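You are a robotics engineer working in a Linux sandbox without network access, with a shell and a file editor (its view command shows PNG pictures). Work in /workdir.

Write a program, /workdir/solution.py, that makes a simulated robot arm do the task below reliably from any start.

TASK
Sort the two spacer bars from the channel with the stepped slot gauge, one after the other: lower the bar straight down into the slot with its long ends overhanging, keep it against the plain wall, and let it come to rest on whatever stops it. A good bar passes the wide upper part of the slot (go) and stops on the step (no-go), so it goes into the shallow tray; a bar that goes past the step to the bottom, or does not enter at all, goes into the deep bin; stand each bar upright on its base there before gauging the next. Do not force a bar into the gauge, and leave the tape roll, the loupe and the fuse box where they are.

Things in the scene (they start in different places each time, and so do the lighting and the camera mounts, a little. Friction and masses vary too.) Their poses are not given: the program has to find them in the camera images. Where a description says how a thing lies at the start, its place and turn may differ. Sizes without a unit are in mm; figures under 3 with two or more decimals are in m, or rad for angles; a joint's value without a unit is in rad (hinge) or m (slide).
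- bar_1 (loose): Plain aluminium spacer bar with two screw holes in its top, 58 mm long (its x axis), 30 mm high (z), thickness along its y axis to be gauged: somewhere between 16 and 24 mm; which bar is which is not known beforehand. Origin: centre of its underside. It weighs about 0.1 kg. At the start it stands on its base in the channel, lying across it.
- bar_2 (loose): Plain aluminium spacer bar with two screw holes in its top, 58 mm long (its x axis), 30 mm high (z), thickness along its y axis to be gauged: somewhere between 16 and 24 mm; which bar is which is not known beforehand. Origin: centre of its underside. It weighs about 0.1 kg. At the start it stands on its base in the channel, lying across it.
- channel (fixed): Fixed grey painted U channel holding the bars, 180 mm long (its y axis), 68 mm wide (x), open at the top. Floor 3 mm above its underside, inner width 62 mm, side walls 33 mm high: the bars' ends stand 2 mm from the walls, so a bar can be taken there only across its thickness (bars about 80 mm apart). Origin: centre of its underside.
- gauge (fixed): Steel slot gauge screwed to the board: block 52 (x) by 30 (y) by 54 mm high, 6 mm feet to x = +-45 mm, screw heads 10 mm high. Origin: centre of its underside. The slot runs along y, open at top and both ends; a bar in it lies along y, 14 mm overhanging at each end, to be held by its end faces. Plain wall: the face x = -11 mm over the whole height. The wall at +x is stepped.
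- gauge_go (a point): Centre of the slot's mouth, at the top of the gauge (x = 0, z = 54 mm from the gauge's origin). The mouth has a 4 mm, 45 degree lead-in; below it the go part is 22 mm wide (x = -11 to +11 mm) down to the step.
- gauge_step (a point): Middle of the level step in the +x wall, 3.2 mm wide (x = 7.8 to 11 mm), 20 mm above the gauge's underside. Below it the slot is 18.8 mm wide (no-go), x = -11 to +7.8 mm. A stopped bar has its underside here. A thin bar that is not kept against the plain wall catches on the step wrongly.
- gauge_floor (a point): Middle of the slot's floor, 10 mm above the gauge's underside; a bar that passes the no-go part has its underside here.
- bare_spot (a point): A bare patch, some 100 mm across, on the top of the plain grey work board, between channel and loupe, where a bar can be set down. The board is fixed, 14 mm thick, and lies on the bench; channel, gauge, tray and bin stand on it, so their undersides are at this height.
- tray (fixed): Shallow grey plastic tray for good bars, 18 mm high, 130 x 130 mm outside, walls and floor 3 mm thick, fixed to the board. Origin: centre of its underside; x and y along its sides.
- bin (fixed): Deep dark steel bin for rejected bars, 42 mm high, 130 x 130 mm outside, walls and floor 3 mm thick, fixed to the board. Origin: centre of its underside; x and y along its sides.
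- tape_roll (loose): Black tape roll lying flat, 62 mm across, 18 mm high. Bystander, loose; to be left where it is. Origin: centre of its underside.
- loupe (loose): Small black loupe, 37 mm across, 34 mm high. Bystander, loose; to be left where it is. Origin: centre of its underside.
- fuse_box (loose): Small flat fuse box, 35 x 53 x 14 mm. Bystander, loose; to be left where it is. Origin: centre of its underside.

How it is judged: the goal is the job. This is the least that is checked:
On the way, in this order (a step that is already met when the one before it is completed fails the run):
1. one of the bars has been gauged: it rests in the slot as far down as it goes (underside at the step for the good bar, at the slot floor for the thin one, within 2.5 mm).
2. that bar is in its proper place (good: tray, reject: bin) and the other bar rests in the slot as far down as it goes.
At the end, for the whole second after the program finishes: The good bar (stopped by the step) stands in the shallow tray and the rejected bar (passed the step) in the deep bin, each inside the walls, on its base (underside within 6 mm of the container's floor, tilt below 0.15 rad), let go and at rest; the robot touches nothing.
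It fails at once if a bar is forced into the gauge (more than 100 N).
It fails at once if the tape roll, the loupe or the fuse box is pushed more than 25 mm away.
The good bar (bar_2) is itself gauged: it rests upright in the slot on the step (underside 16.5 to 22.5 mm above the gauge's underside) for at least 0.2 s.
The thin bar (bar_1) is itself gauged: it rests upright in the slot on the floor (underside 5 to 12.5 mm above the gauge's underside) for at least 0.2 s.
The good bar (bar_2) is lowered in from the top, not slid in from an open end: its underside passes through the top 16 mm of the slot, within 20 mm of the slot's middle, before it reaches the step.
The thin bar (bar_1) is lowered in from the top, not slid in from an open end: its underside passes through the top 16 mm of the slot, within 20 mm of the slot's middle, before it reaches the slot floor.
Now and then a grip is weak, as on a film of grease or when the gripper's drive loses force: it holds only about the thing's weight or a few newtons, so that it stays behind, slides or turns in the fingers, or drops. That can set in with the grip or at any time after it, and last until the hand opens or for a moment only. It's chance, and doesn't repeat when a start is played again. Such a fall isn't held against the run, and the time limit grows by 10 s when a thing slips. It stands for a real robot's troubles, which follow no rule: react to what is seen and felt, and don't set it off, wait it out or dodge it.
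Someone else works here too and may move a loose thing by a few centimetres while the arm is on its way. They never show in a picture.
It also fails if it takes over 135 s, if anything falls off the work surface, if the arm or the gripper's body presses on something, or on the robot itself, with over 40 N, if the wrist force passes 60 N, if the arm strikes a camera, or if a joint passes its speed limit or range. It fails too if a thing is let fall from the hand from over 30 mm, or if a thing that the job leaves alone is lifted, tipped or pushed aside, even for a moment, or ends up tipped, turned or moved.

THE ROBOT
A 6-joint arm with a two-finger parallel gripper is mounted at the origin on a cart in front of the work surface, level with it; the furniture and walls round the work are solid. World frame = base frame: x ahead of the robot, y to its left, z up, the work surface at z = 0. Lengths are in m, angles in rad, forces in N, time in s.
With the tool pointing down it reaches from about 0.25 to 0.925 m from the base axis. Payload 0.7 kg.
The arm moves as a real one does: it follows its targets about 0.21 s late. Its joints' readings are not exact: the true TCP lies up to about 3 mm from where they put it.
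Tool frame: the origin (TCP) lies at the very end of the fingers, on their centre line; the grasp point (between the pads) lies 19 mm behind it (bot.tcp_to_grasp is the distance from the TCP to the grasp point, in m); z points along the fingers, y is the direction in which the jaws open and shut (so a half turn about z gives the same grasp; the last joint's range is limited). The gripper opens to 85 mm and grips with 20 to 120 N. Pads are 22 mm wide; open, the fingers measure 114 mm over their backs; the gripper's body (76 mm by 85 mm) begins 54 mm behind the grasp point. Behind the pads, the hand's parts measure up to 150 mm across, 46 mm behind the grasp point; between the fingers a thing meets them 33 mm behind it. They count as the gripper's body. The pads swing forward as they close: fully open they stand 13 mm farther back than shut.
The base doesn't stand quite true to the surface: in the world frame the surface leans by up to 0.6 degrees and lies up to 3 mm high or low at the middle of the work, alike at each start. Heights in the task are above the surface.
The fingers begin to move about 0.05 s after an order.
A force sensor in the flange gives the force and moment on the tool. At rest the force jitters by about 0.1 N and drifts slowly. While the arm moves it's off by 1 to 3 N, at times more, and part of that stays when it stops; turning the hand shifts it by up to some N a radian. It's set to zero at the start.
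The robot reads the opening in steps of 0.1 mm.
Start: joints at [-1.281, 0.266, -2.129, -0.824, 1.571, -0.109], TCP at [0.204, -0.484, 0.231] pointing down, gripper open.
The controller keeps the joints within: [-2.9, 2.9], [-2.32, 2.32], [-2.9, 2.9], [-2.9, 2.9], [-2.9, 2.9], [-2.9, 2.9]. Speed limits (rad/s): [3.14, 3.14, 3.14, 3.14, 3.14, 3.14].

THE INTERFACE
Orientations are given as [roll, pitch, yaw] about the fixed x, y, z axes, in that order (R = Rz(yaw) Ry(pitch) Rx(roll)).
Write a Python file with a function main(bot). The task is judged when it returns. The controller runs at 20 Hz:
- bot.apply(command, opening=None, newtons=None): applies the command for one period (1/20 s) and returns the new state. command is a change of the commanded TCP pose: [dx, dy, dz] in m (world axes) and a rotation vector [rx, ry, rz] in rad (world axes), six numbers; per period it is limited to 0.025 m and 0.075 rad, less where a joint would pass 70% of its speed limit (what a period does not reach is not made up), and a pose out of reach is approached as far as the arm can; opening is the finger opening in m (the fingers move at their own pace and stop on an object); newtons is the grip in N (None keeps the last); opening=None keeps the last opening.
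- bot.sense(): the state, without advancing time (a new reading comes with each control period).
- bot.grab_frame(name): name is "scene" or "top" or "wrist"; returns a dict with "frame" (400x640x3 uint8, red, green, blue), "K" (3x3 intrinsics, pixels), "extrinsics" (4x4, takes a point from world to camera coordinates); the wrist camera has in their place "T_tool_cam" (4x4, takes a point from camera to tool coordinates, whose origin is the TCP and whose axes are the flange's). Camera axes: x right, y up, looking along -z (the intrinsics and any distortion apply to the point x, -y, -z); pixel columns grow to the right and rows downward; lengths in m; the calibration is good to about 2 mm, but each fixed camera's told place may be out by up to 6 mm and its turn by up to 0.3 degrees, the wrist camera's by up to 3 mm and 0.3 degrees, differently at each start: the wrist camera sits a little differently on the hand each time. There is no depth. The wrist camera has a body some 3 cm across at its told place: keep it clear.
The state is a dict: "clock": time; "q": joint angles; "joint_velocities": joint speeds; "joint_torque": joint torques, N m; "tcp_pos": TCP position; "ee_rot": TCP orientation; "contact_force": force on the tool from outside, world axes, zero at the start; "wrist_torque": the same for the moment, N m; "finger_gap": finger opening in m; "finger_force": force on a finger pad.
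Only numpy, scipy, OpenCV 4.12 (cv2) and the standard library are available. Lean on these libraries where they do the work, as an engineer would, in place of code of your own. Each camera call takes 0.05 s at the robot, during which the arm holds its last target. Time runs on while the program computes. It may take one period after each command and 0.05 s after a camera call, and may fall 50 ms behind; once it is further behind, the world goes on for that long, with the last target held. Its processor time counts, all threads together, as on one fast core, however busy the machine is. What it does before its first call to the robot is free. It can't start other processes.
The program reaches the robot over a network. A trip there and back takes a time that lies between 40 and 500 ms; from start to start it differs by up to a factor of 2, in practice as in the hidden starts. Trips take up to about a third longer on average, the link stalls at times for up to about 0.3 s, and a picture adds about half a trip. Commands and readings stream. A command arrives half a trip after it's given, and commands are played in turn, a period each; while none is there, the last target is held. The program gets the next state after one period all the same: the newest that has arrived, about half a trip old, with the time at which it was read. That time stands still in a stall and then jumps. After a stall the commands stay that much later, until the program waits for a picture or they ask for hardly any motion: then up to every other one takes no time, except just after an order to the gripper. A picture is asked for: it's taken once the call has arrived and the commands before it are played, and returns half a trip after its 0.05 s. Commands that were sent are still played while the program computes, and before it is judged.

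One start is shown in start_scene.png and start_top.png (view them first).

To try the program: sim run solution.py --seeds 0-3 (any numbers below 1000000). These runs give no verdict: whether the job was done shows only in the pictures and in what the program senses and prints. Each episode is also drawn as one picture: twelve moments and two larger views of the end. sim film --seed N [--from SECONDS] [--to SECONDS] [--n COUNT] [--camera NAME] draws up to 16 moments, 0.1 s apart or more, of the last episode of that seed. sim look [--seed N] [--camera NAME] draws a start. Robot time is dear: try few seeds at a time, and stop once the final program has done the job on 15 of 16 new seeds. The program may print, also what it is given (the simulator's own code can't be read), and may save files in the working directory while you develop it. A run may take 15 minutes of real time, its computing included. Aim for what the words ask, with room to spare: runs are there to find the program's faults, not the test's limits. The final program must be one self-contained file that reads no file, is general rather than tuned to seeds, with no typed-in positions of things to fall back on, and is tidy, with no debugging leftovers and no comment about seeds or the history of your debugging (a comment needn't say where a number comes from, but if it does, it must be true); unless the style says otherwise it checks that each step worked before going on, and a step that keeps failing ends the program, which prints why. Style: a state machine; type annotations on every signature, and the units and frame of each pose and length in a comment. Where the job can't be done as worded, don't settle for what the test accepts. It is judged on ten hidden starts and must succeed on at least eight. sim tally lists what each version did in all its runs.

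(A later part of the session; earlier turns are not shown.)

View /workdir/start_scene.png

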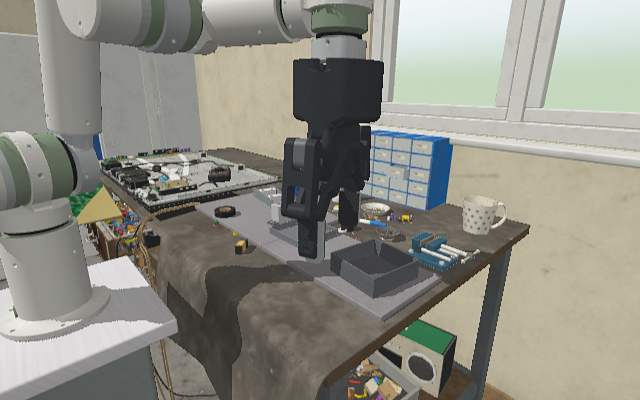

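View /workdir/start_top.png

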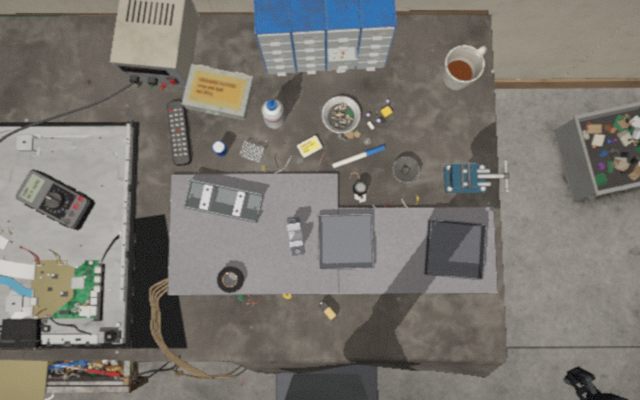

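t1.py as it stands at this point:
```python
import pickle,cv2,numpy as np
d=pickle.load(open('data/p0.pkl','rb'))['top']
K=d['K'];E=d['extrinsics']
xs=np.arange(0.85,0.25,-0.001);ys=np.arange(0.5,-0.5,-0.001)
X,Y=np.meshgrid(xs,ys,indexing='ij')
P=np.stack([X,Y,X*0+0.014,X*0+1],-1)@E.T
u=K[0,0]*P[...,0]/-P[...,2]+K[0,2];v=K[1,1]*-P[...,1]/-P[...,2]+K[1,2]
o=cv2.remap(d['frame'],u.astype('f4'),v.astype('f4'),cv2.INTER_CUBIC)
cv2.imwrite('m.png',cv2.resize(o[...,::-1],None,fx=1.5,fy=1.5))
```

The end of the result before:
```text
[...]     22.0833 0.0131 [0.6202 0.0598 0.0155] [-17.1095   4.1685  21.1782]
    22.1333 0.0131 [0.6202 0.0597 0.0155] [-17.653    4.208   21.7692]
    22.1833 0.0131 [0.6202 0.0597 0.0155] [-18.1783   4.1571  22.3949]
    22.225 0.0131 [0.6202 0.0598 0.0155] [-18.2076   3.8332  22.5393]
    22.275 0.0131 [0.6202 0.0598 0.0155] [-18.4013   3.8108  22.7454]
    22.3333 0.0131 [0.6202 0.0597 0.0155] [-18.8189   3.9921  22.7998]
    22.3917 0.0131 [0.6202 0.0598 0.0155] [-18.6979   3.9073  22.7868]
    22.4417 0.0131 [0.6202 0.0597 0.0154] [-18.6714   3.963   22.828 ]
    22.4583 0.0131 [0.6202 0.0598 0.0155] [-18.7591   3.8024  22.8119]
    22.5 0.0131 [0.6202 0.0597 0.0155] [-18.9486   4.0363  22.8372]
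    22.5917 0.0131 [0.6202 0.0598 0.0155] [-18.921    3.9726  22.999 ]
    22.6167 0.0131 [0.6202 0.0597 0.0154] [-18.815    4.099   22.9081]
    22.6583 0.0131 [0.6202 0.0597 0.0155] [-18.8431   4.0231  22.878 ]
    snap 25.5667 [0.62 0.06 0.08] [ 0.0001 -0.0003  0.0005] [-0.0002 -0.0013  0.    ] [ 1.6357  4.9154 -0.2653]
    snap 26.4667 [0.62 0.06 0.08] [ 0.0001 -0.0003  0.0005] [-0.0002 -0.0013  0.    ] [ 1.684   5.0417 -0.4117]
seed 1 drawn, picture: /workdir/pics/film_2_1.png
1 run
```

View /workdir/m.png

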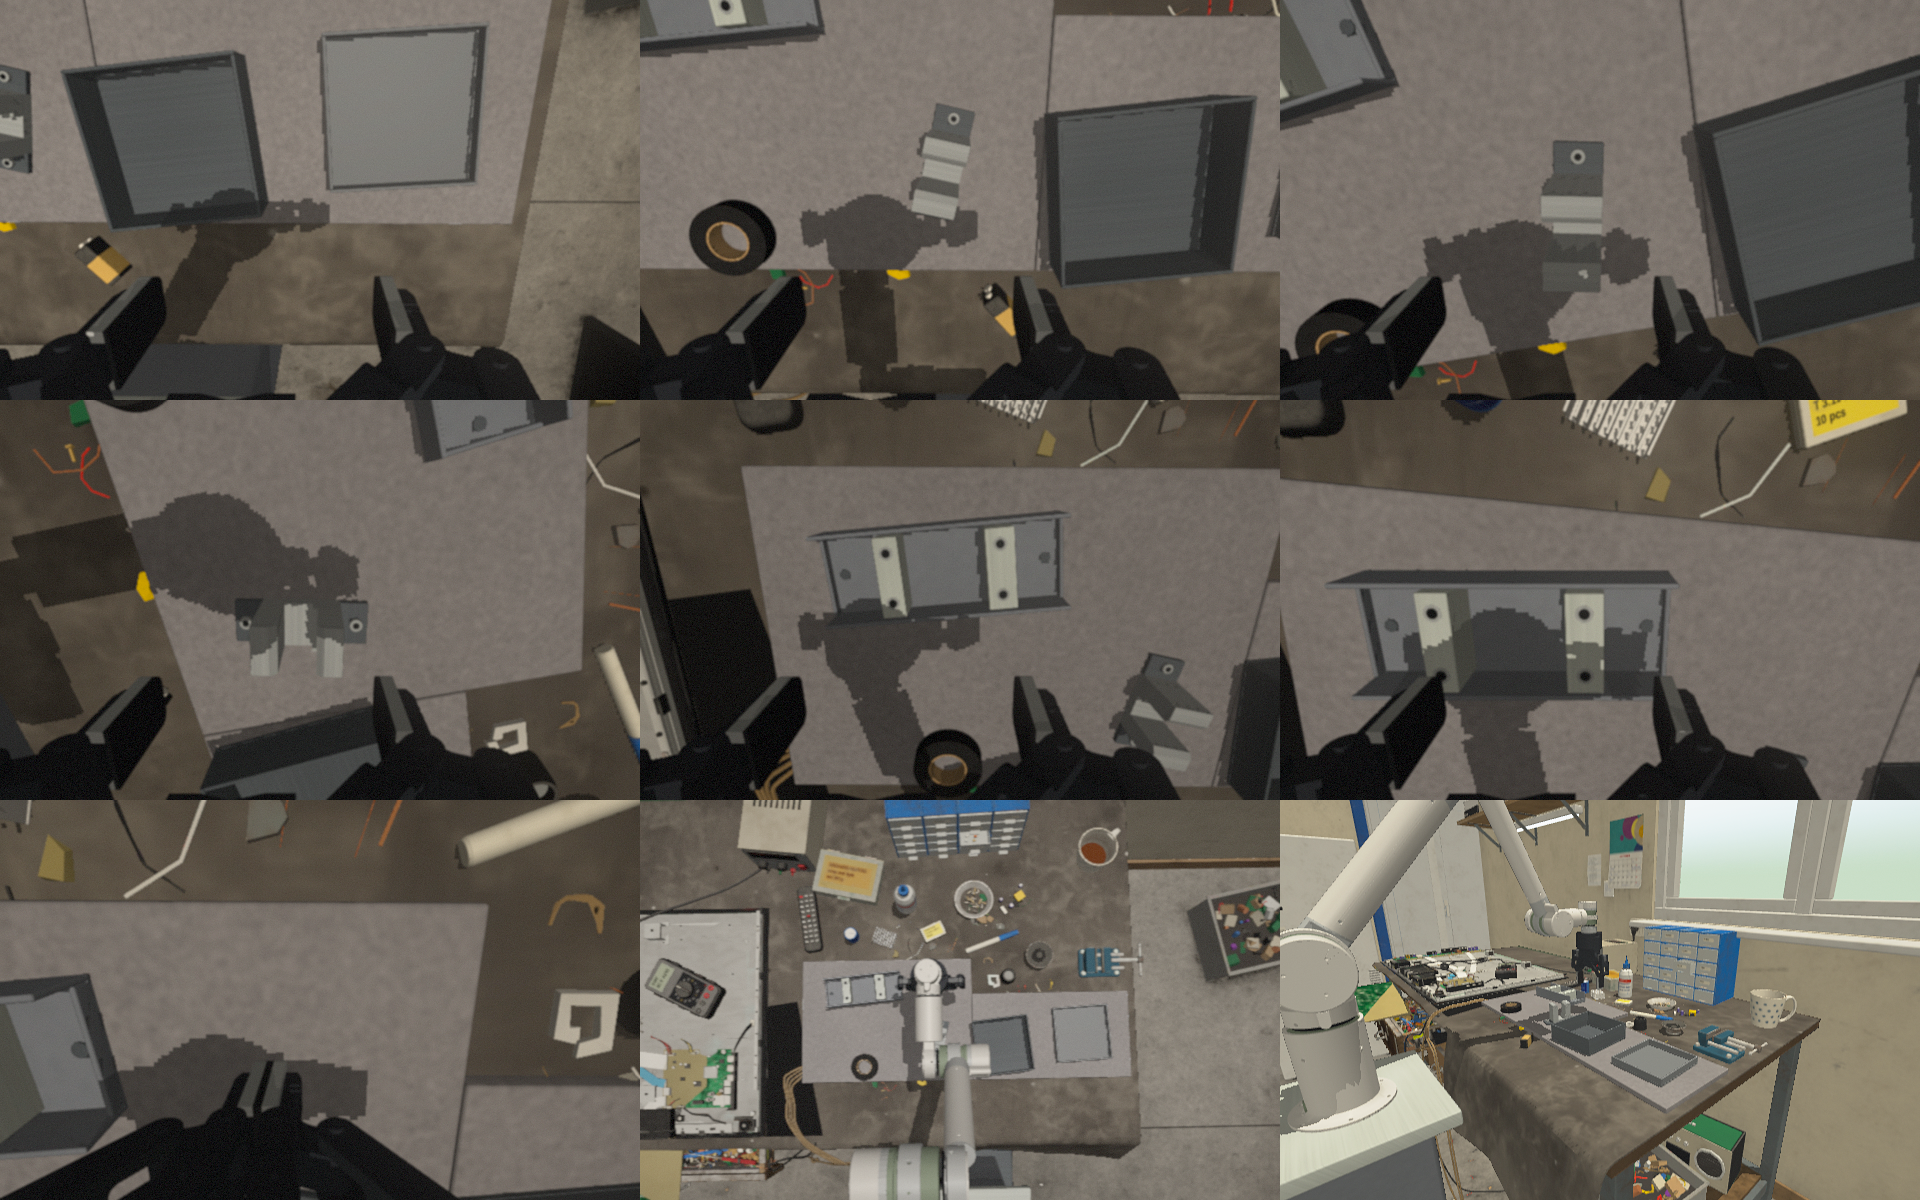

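```bash
cd /workdir; python3 -c "
import pickle,cv2,numpy as np
fr,log=pickle.load(open('data/p1.pkl','rb'))
I=[f['frame'][...,::-1] for f in fr]
c=lambda i,x,y:cv2.resize(I[i][y-90:y+90,x-90:x+90],None,fx=4,fy=4,interpolation=cv2.INTER_CUBIC)
cv2.imwrite('m.png',cv2.convertScaleAbs(np.vstack([np.hstack([c(1,300,165),c(2,295,215)]),np.hstack([c(3,300,235),c(4,520,300)])]),alpha=1.5))
for p,s in log[::2]:
  if 14<s['clock']<16 or s['clock']>23.5: print(s['clock'],s['finger_gap'],s['finger_force'])
"
```

View /workdir/m.png

```text
14.175 0.085412 0.0
14.2917 0.085412 0.0
14.375 0.085412 0.0
14.4917 0.07205 0.0
14.575 0.06026000000000001 0.0
14.6333 0.05161400000000001 0.0
14.775 0.029606000000000004 0.0
14.8917 0.011004000000000002 0.0
14.9667 0.0006550000000000001 0.0
15.075 0.0 0.0
15.1583 0.0 0.0
15.2833 0.0 0.0
15.3667 0.0 0.0
15.4833 0.0 0.0
15.5333 0.0 0.0
15.6917 0.0 0.0
15.7833 0.0 0.0
15.85 0.0 0.0
15.9667 0.0 0.0
23.525 0.007074 0.0
23.6417 0.024497 0.0
23.7333 0.038252 0.0
23.8083 0.04938700000000001 0.0
23.9417 0.068775 0.0
24.0333 0.08108900000000001 0.0
24.1417 0.08501900000000001 0.0
24.2417 0.08501900000000001 0.0
24.3083 0.08501900000000001 0.0
24.4417 0.08501900000000001 0.0
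24.5417 0.08501900000000001 0.0
24.6333 0.08501900000000001 0.0
24.7083 0.08501900000000001 0.0
24.7917 0.08501900000000001 0.0
24.8833 0.08501900000000001 0.0
25.0333 0.08501900000000001 0.0
25.125 0.08501900000000001 0.0
25.6417 0.08501900000000001 0.0
25.725 0.08501900000000001 0.0
25.8667 0.08501900000000001 0.0
25.9417 0.08501900000000001 0.0
26.0333 0.08501900000000001 0.0
```

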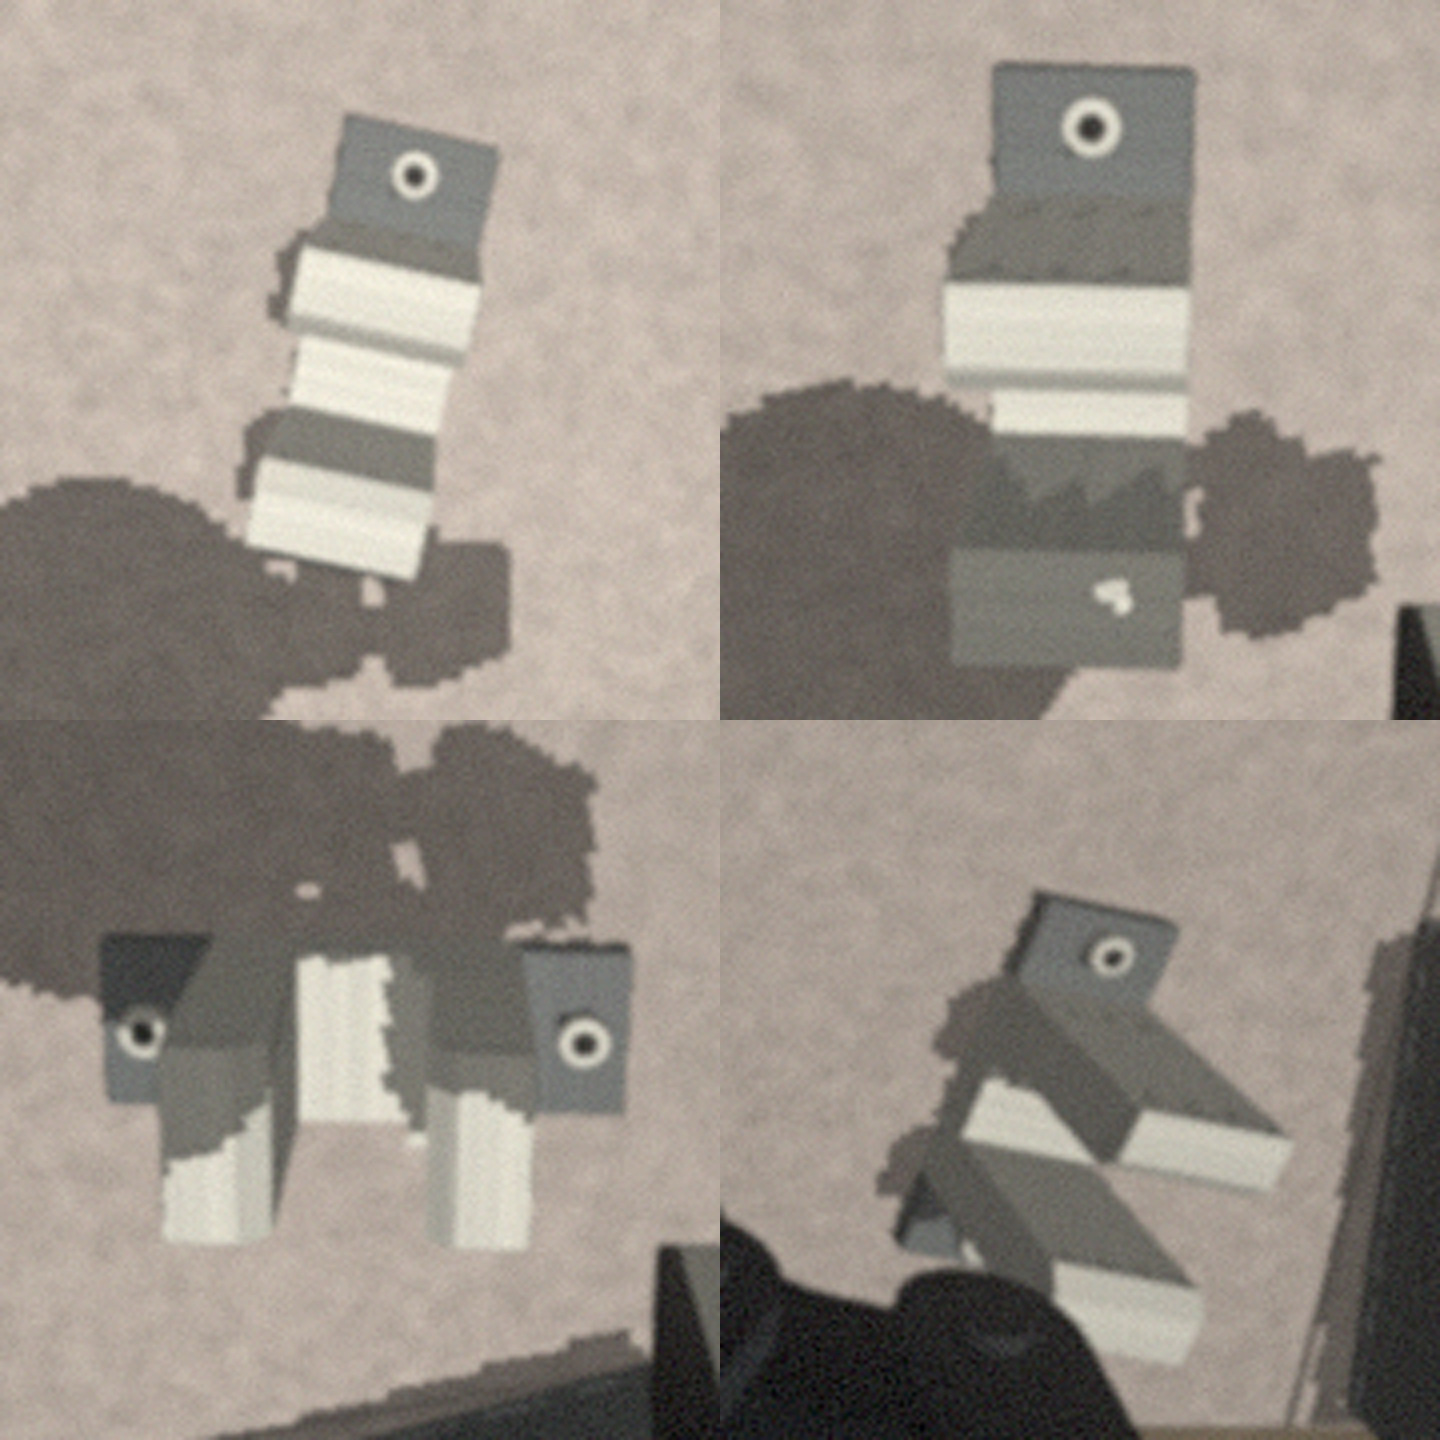

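```bash
cd /workdir; for s in 1 2 3 4 5 6; do cp pics/look_$s.png data/top_$s.png; done; cp start_top.png data/top_0.png; for s in $(seq 7 24); do f=$(sim look --seed $s --camera top | awk '{print $2}'); cp $f data/top_$s.png; done
python3 -c "
import cv2,numpy as np
I=[cv2.resize(cv2.imread(f'data/top_{i}.png')[130:320,140:520],None,fx=1.5,fy=1.5) for i in range(7,25)]
cv2.imwrite('m.png',np.vstack([np.hstack(I[i:i+3]) for i in range(0,18,3)]))"
```

View /workdir/m.png

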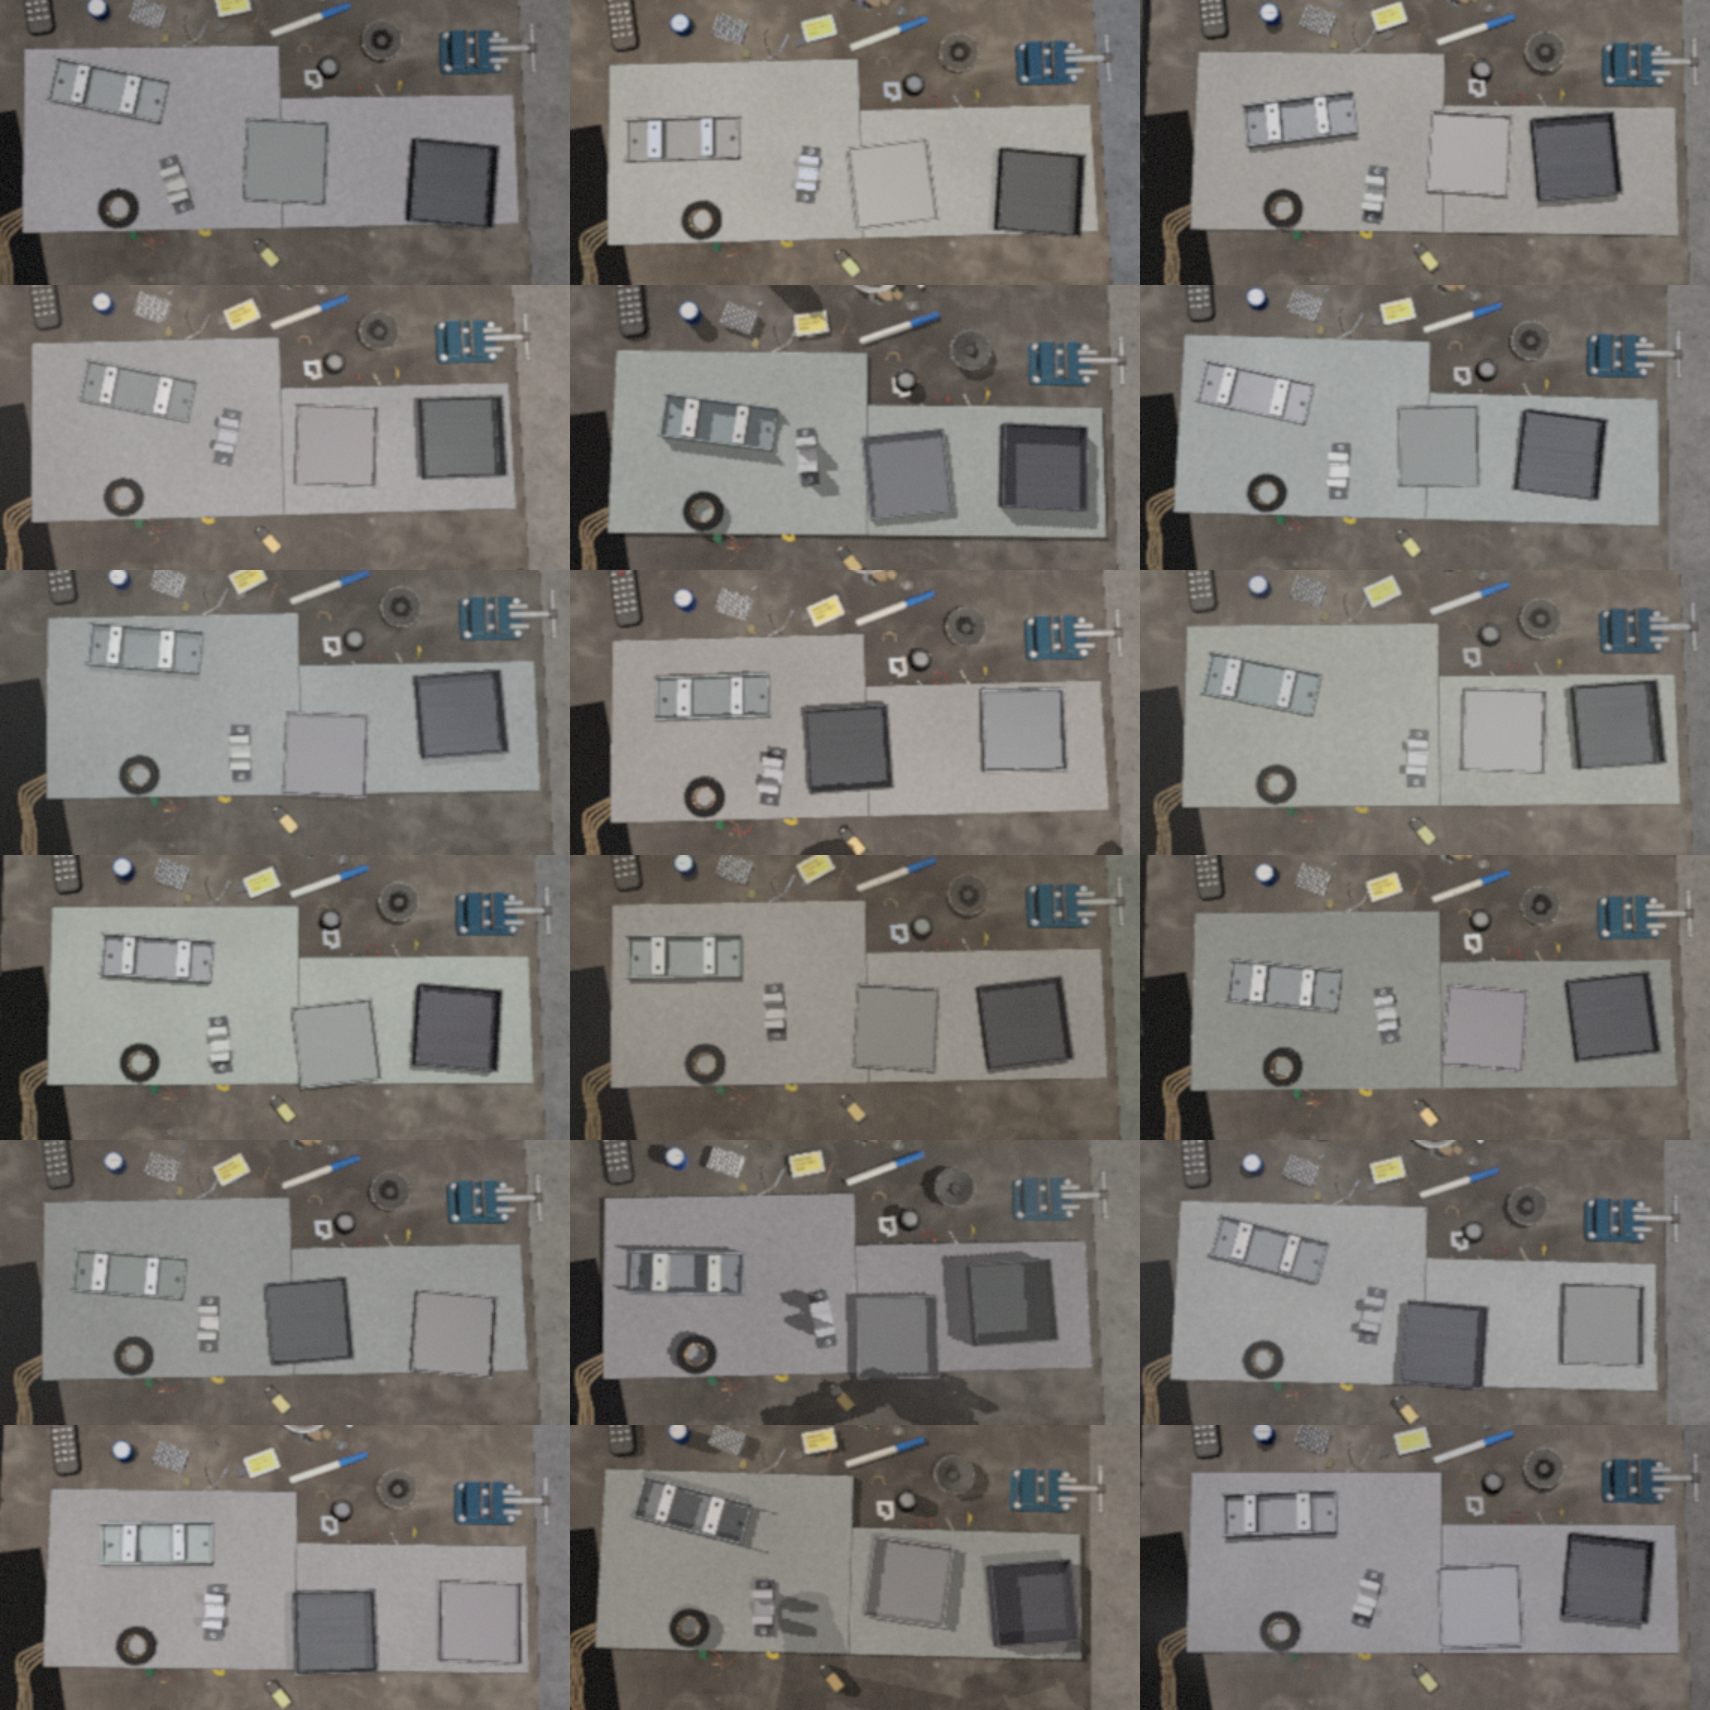

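```bash
cd /workdir; cat > vis.py <<'E'
from __future__ import annotations

import itertools
from dataclasses import dataclass, field
from enum import Enum, auto
from typing import Any, Callable, Iterator, Sequence

import cv2
import numpy as np
from scipy import ndimage
from scipy.optimize import minimize
from scipy.spatial.transform import Rotation

Array = np.ndarray
Pose = np.ndarray  # 4x4, takes a point from a thing's frame to the world frame (m)

MM = 1e-3
UP = np.array([0.0, 0.0, 1.0])

# Sizes from the task (m); heights are above the underside of the thing named.
BOARD_TOP = 14 * MM
BAR_LENGTH, BAR_HEIGHT = 58 * MM, 30 * MM
CHANNEL_FLOOR = CONTAINER_FLOOR = 3 * MM
TRAY_HEIGHT, BIN_HEIGHT = 18 * MM, 42 * MM
GAUGE_TOP, GAUGE_STEP, GAUGE_FLOOR = 54 * MM, 20 * MM, 10 * MM
GO_WIDTH, NO_GO_WIDTH = 22 * MM, 18.8 * MM


# ---------------------------------------------------------------- geometry

def pose(position: Sequence[float] = (0, 0, 0), rotvec: Sequence[float] = (0, 0, 0)) -> Pose:
    """A pose from a position (m) and a rotation vector (rad)."""
    result = np.eye(4)
    result[:3, :3] = cv2.Rodrigues(np.array(rotvec, float))[0]
    result[:3, 3] = position
    return result


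def level(position: Sequence[float], yaw: float) -> Pose:
    """The pose of an upright thing at a position (m, world) turned by yaw (rad)."""
    return pose(position, (0, 0, yaw))


def transform(frame: Pose, points: Array) -> Array:
    """Points (m) given in a frame, expressed in that frame's parent."""
    return points @ frame[:3, :3].T + frame[:3, 3]


def yaw_of(frame: Pose) -> float:
    """Heading (rad) of a frame's x axis in the world."""
    return float(np.arctan2(frame[1, 0], frame[0, 0]))


def half_turn_nearest(yaw: float, near: float) -> float:
    """yaw plus the number of half turns that brings it closest to near (rad)."""
    return near + (yaw - near + np.pi / 2) % np.pi - np.pi / 2


# ---------------------------------------------------------------- edge models

@dataclass
class Model:
    """The edges of a thing and the boxes that can hide them, in mm in its own frame."""
    edges: list[tuple[Array, Array]] = field(default_factory=list)
    boxes: list[tuple[Sequence[float], Sequence[float]]] = field(default_factory=list)

    def loop(self, corners: Sequence[Sequence[float]]) -> Model:
        """Add a closed polygon of edges (mm)."""
        points = np.array(corners, float)
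        self.edges += zip(points, np.roll(points, -1, axis=0))
        return self

    def rectangle(self, x: float, y: float, z: float) -> Model:
        """Add a centred, level rectangle with half sides x and y at height z (mm)."""
        return self.loop([(-x, -y, z), (x, -y, z), (x, y, z), (-x, y, z)])

    def circle(self, x: float, y: float, z: float, radius: float) -> Model:
        """Add a level circle (mm)."""
        angles = np.linspace(0, 2 * np.pi, 12, endpoint=False)
        return self.loop([(x + radius * np.cos(a), y + radius * np.sin(a), z) for a in angles])

    def prism(self, profile: Sequence[tuple[float, float]], y: float) -> Model:
        """Add the edges of an (x, z) profile drawn out from -y to y (mm)."""
        for side in (-y, y):
            self.loop([(x, side, z) for x, z in profile])
        self.edges += [(np.array([x, -y, z]), np.array([x, y, z])) for x, z in profile]
        return self

    def samples(self, spacing: float, eye: Array) -> tuple[Array, Array]:
        """Points (m) and directions of the edges seen from eye; all in the model's frame, m."""
        points, directions = [], []
        for start, end in self.edges:
            length = np.linalg.norm(end - start)
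            count = max(1, round(length * MM / spacing))
            points.append(start + np.outer((np.arange(count) + 0.5) / count, end - start))
            directions.append(np.tile((end - start) / length, (count, 1)))
        points, directions = np.vstack(points), np.vstack(directions)
        rays = eye / MM - points + 1e-9
        seen = np.ones(len(points), bool)
        for low, high in self.boxes:
            a, b = (np.add(low, 0.05) - points) / rays, (np.subtract(high, 0.05) - points) / rays
            enter, leave = np.minimum(a, b).max(axis=1), np.maximum(a, b).min(axis=1)
            seen &= (enter > leave) | (leave < 0)
        return points[seen] * MM, directions[seen]


def block_model(x: float, y: float, z: float) -> Model:
    """A block with sides x, y, z (mm) and its origin at the centre of its underside."""
    model = Model(boxes=[((-x / 2, -y / 2, 0), (x / 2, y / 2, z))])
    return model.prism([(-x / 2, 0), (x / 2, 0), (x / 2, z), (-x / 2, z)], y / 2)


def bar_model(thickness: float) -> Model:
    """A bar of the given thickness (m) with its two screw holes."""
    return block_model(58, thickness / MM, 30).circle(-18, 0, 30, 2.5).circle(18, 0, 30, 2.5)


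def channel_model() -> Model:
    """The U channel."""
    walls = [((-34, -90, 0), (-31, 90, 33)), ((31, -90, 0), (34, 90, 33)), ((-34, -90, 0), (34, 90, 3))]
    profile = [(-34, 0), (34, 0), (34, 33), (31, 33), (31, 3), (-31, 3), (-31, 33), (-34, 33)]
    return Model(boxes=walls).prism(profile, 90)


def gauge_model() -> Model:
    """The slot gauge with its feet."""
    boxes = [((x0, -15, 0), (x1, 15, z)) for x0, x1, z in [
        (-45, 45, 6), (-26, 26, 10), (-26, -11, 50), (-26, -15, 54), (7.8, 26, 20), (11, 26, 50), (15, 26, 54)]]
    profile = [(-45, 0), (45, 0), (45, 6), (26, 6), (26, 54), (15, 54), (11, 50), (11, 20), (7.8, 20),
               (7.8, 10), (-11, 10), (-11, 50), (-15, 54), (-26, 54), (-26, 6), (-45, 6)]
    return Model(boxes=boxes).prism(profile, 15)


def container_model(height: float) -> Model:
    """The tray or the bin, by its height (m)."""
    top = height / MM
    walls = [((-65, -65, 0), (-62, 65, top)), ((62, -65, 0), (65, 65, top)), ((-65, -65, 0), (65, -62, top)),
             ((-65, 62, 0), (65, 65, top)), ((-65, -65, 0), (65, 65, 3))]
    return Model(block_model(130, 130, top).edges, walls).rectangle(62, 62, top).rectangle(62, 62, 3)


# ---------------------------------------------------------------- vision

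class View:
    """One picture, with the pose of its camera in the world frame."""

    def __init__(self, frame: Array, intrinsics: Array, camera: Pose) -> None:
        self.image = np.asarray(frame, np.float32)
        self.eye = camera[:3, 3]
        self.projection = np.asarray(intrinsics) @ np.diag([1, -1, -1]) @ np.linalg.inv(camera)[:3]
        self.slopes: dict[float, list[Array]] = {}

    def project(self, points: Array) -> Array:
        """Pixels of world points (m)."""
        scaled = points @ self.projection[:, :3].T + self.projection[:, 3]
        return (scaled[..., :2] / scaled[..., 2:]).astype(np.float32)

    def edge_strength(self, points: Array, directions: Array, blur: float) -> Array:
        """How clearly an edge runs through each world point (m; n x m x 3) in its direction."""
        if blur not in self.slopes:
            smooth = cv2.GaussianBlur(self.image, (0, 0), blur)
            self.slopes[blur] = [cv2.Sobel(smooth, cv2.CV_32F, *d, scale=blur / 8) for d in ((1, 0), (0, 1))]
        pixels = self.project(points)
        along = self.project(points + MM * directions) - pixels
        along /= np.linalg.norm(along, axis=-1, keepdims=True) + 1e-9
        du, dv = (cv2.remap(slope, pixels, None, cv2.INTER_LINEAR) for slope in self.slopes[blur])
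        across = np.linalg.norm(dv * along[..., :1] - du * along[..., 1:], axis=-1)
        lengthwise = np.linalg.norm(du * along[..., :1] + dv * along[..., 1:], axis=-1)
        return np.log1p(across / 3) - np.log1p(lengthwise / 3)

    def scorer(self, model: Model, near: Pose, blur: float) -> Callable[[Array], Array]:
        """A function that rates poses (n x 4 x 4, world, close to near) by their mean edge strength."""
        eye = transform(np.linalg.inv(near), self.eye)
        points, directions = model.samples(np.linalg.norm(eye) * blur / 130, eye)

        def score(poses: Array) -> Array:
            turns = poses[:, :3, :3].transpose(0, 2, 1)
            return self.edge_strength(points @ turns + poses[:, None, :3, 3], directions @ turns, blur).mean(axis=1)
        return score

    def rate(self, model: Model, where: Pose) -> float:
        """Mean edge strength of a model at a pose (world)."""
        return float(self.scorer(model, where, 1.0)(where[None])[0])

    def plan(self, grid: Array, z: float) -> Array:
        """The picture redrawn on a grid of world x, y (m), taking everything to be at height z (m)."""
        pixels = self.project(np.dstack([grid, np.full(grid.shape[:2], z)]))
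        return cv2.remap(self.image, pixels, None, cv2.INTER_LINEAR, borderMode=cv2.BORDER_REPLICATE)


def make_grid(low: Sequence[float], high: Sequence[float], cell: float) -> Array:
    """World x (down the rows) and y (along the columns) between two corners; all in m."""
    return np.dstack(np.meshgrid(*(np.arange(a, b, cell) for a, b in zip(low, high)), indexing="ij"))


def search_outline(view: View, outline: Model, grid: Array, base: float, yaws: Array,
                   count: int, allowed: Array | None = None) -> list[Pose]:
    """The best upright poses (world) on a grid for an outline whose thing stands at height base (m)."""
    cell = grid[1, 0, 0] - grid[0, 0, 0]
    points, directions = outline.samples(cell / 2, UP)
    plan = cv2.GaussianBlur(view.plan(grid, base + points[:, 2].mean()), (0, 0), 1.0)
    slope = (cv2.Sobel(plan, cv2.CV_32F, 0, 1) + 1j * cv2.Sobel(plan, cv2.CV_32F, 1, 0)) / 8
    doubled = (slope ** 2).sum(axis=2)  # squaring doubles the angle, so dark-light equals light-dark
    doubled *= np.log1p(np.sqrt(np.abs(doubled)) / 3) / (np.abs(doubled) + 1e-6)
    parts = [cv2.GaussianBlur(part.astype(np.float32), (0, 0), 0.7) for part in (doubled.real, doubled.imag)]
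    radius = int(np.linalg.norm(points[:, :2], axis=1).max() / cell) + 2
    scores = []
    for yaw in yaws:
        cells = (points[:, 0] + 1j * points[:, 1]) * np.exp(1j * yaw) / cell + radius * (1 + 1j)
        kernel = np.zeros((2 * radius + 1,) * 2, np.complex64)
        np.add.at(kernel, (np.rint(cells.real).astype(int), np.rint(cells.imag).astype(int)),
                  -((directions[:, 0] + 1j * directions[:, 1]) * np.exp(1j * yaw)) ** 2)
        scores.append(sum(cv2.filter2D(part, -1, weights.copy(), borderType=cv2.BORDER_CONSTANT)
                          for part, weights in zip(parts, (kernel.real, kernel.imag))))
    best, turn = np.max(scores, axis=0), np.argmax(scores, axis=0)
    peaks = (best == ndimage.maximum_filter(best, 5)) & (True if allowed is None else allowed)
    ranked = sorted(zip(*np.nonzero(peaks)), key=lambda at: -best[at])[:count]
    return [level((*grid[at], base), yaws[turn[at]]) for at in ranked]


def search_near(view: View, model: Model, guess: Pose, reach: float, turn: float) -> Pose:
    """The best pose (world) within reach (m) sideways and turn (rad) of a guess."""
    shifts = np.arange(-reach, reach + 1e-9, 2 * MM)
    offsets = np.array([(x, y, 0) for x in shifts for y in shifts])
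    poses = np.repeat([guess @ level((0, 0, 0), yaw) for yaw in np.linspace(-turn, turn, 7)], len(offsets), axis=0)
    poses[:, :3, 3] += np.tile(offsets, (7, 1))
    return poses[np.argmax(view.scorer(model, guess, 2.0)(poses))]


def refine(view: View, model: Model, guess: Pose, axes: Sequence[int],
           blurs: Sequence[float] = (1.8, 1.0)) -> tuple[Pose, float]:
    """Fit a pose (world) and rate it. axes picks from the model's x, y, z and the turns about them."""
    best = guess
    for blur in blurs:
        start, score = best, view.scorer(model, best, blur)

        def moved(values: Array) -> Pose:
            change = np.zeros(6)
            change[list(axes)] = values
            return start @ pose(change[:3] * MM, change[3:] * 0.03)

        result = minimize(lambda values: -float(score(moved(values)[None])[0]), np.zeros(len(axes)),
                          method="Nelder-Mead",
                          options={"initial_simplex": blur * np.eye(len(axes) + 1, len(axes), -1),
                                   "xatol": 0.05 * blur ** 2, "fatol": 1e-3, "maxfev": 60 * len(axes)})
        best = moved(result.x)
    return best, -float(result.fun)


FLAT, FLAT_AND_HEIGHT = (0, 1, 5), (0, 1, 2, 5)  # axes for refine


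def best_fit(view: View, model: Model, guesses: Sequence[Pose], axes: Sequence[int]) -> tuple[Pose, float]:
    """The best of the fits from several guesses (world poses), and its rating."""
    return max((refine(view, model, guess, axes, (1.0,)) for guess in guesses), key=lambda fit: fit[1])


def footprint(grid: Array, where: Pose, half_x: float, half_y: float) -> Array:
    """Mask of the grid cells within a rectangle (half sides in m) round a pose (world)."""
    local = (grid - where[:2, 3]) @ where[:2, :2]
    return (np.abs(local) < (half_x, half_y)).all(axis=-1)


@dataclass
class Layout:
    """Poses (world) of the fixed things, and a map of the bare board."""
    channel: Pose
    gauge: Pose
    tray: Pose
    bin: Pose
    grid: Array  # world x, y of the map's cells (m)
    bare: Array  # cells where the board is bare
    board: Array  # cells that belong to the board


def survey(view: View) -> Layout:
    """Find the fixed things in the top camera's picture of the space in front of the robot."""
    grid = make_grid((0.3, -0.55), (0.85, 0.55), 3 * MM)
    plan = cv2.GaussianBlur(view.plan(grid, BOARD_TOP), (0, 0), 0.8)
    half_turn = np.radians(np.arange(-90, 90, 4))

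    outline = Model().rectangle(33, 90, 33)
    for y in (-40, 40):  # the bars stand about here, which tells the channel from other oblongs
        outline.loop([(-29, y - 10, 33), (29, y - 10, 33), (29, y + 10, 33), (-29, y + 10, 33)])
    channel, _ = best_fit(view, channel_model(), search_outline(view, outline, grid, BOARD_TOP, half_turn, 1), FLAT)

    ring = footprint(grid, channel, 60 * MM, 115 * MM) & ~footprint(grid, channel, 42 * MM, 98 * MM)
    colour = np.median(plan[ring], axis=0)
    alike = (np.abs(plan / colour - 1) < 0.12).all(axis=2)
    patches, _ = ndimage.label(ndimage.binary_opening(alike, iterations=2))
    bare = patches == np.bincount(patches[ring & (patches > 0)]).argmax()
    hull = cv2.convexHull(cv2.findNonZero(bare.astype(np.uint8)))
    board = cv2.fillConvexPoly(np.zeros(bare.shape, np.uint8), hull, 1) > 0

    free = ~footprint(grid, channel, 80 * MM, 130 * MM)
    squares = search_outline(view, Model().rectangle(64, 64, 25), grid, BOARD_TOP, half_turn[11:34], 12, free)
    second = next(s for s in squares if np.linalg.norm(s[:2, 3] - squares[0][:2, 3]) > 0.12)
    dark, light = sorted((squares[0], second), key=lambda s: np.percentile(plan[footprint(grid, s, 0.05, 0.05)], 75))
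    tray, _ = refine(view, container_model(TRAY_HEIGHT), light, FLAT, (1.0,))
    deep_bin, _ = refine(view, container_model(BIN_HEIGHT), dark, FLAT, (1.0,))

    free = board & ~footprint(grid, channel, 50 * MM, 105 * MM)
    for container in (tray, deep_bin):
        free &= ~footprint(grid, container, 85 * MM, 85 * MM)
    outline = Model().rectangle(45, 15, 30).rectangle(26, 15, 30)
    gauge, _ = best_fit(view, gauge_model(), search_outline(view, outline, grid, BOARD_TOP, half_turn, 4, free), FLAT)
    return Layout(channel, gauge, tray, deep_bin, grid, bare, board)
E
cat > dbg.py <<'E'
import numpy as np,cv2
def draw(img,view,model,P,col=(0,255,0),s=1,off=(0,0)):
    eye=(np.linalg.inv(P)@np.r_[view.eye,1])[:3]
    pts,_=model.samples(np.linalg.norm(eye)/150,eye)
    for u in view.project(pts@P[:3,:3].T+P[:3,3]):
        u=(u-off+0.5)*s-0.5
        if np.abs(u).max()<5000: cv2.circle(img,(int(round(u[0])),int(round(u[1]))),0 if s<3 else 1,col,-1)
E
cat > t2.py <<'E'
from vis import *; from dbg import *; import pickle,time
cv2.setNumThreads(1)
d=pickle.load(open('data/p0.pkl','rb'))['top']
O=[]
for i in range(1,25):
    im=cv2.imread(f'data/top_{i}.png'); v=View(im[...,::-1],d['K'],np.linalg.inv(d['extrinsics']))
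    t=time.process_time(); L=survey(v); t=time.process_time()-t
    o=cv2.resize(im[130:320,140:520],None,fx=1.3,fy=1.3)
    r=[]
    for m,P,c in ((channel_model(),L.channel,(0,255,0)),(gauge_model(),L.gauge,(0,255,255)),(container_model(.018),L.tray,(255,0,0)),(container_model(.042),L.bin,(0,0,255))):
        draw(o,v,m,P,c,1.3,(140,130)); r.append(round(v.rate(m,P),2))
    print(i,round(t,2),r); O.append(o)
cv2.imwrite('m.png',np.vstack([np.hstack(O[i:i+4]) for i in range(0,24,4)]))
E
OMP_NUM_THREADS=1 python3 t2.py
```

View /workdir/m.png

```text
1 0.9 [1.08, 0.66, 1.12, 1.41]
2 0.85 [0.65, 0.64, 1.16, 1.36]
3 0.81 [1.25, 0.68, 1.06, 1.8]
4 0.82 [0.86, 0.69, 1.19, 1.55]
5 0.84 [1.02, 0.74, 1.32, 1.74]
6 0.85 [1.11, 0.76, 1.08, 1.54]
7 0.83 [0.84, 0.55, 1.05, 1.54]
8 0.83 [1.03, 0.91, 1.32, 1.72]
9 0.81 [1.22, 0.65, 0.9, 1.52]
10 0.82 [0.92, 0.67, 1.08, 1.75]
11 0.79 [1.05, 0.7, 1.36, 1.32]
12 0.78 [0.96, 0.72, 1.15, 1.71]
13 0.79 [0.93, 0.7, 1.1, 1.59]
14 0.77 [0.94, 0.68, 1.26, 1.57]
15 0.76 [0.94, 0.86, 1.13, 1.67]
16 0.74 [1.15, 0.74, 1.32, 1.68]
17 0.75 [1.15, 0.69, 1.06, 1.22]
18 0.75 [0.69, 0.62, 0.93, 1.78]
19 0.75 [0.86, 0.63, 1.15, 1.59]
20 0.73 [1.04, 0.7, 1.41, 1.25]
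21 0.75 [1.11, 0.7, 1.39, 1.32]
22 0.74 [1.0, 0.7, 1.25, 1.44]
23 0.77 [0.91, 0.47, 1.09, 1.36]
24 0.75 [1.21, 0.68, 1.04, 1.1]
```

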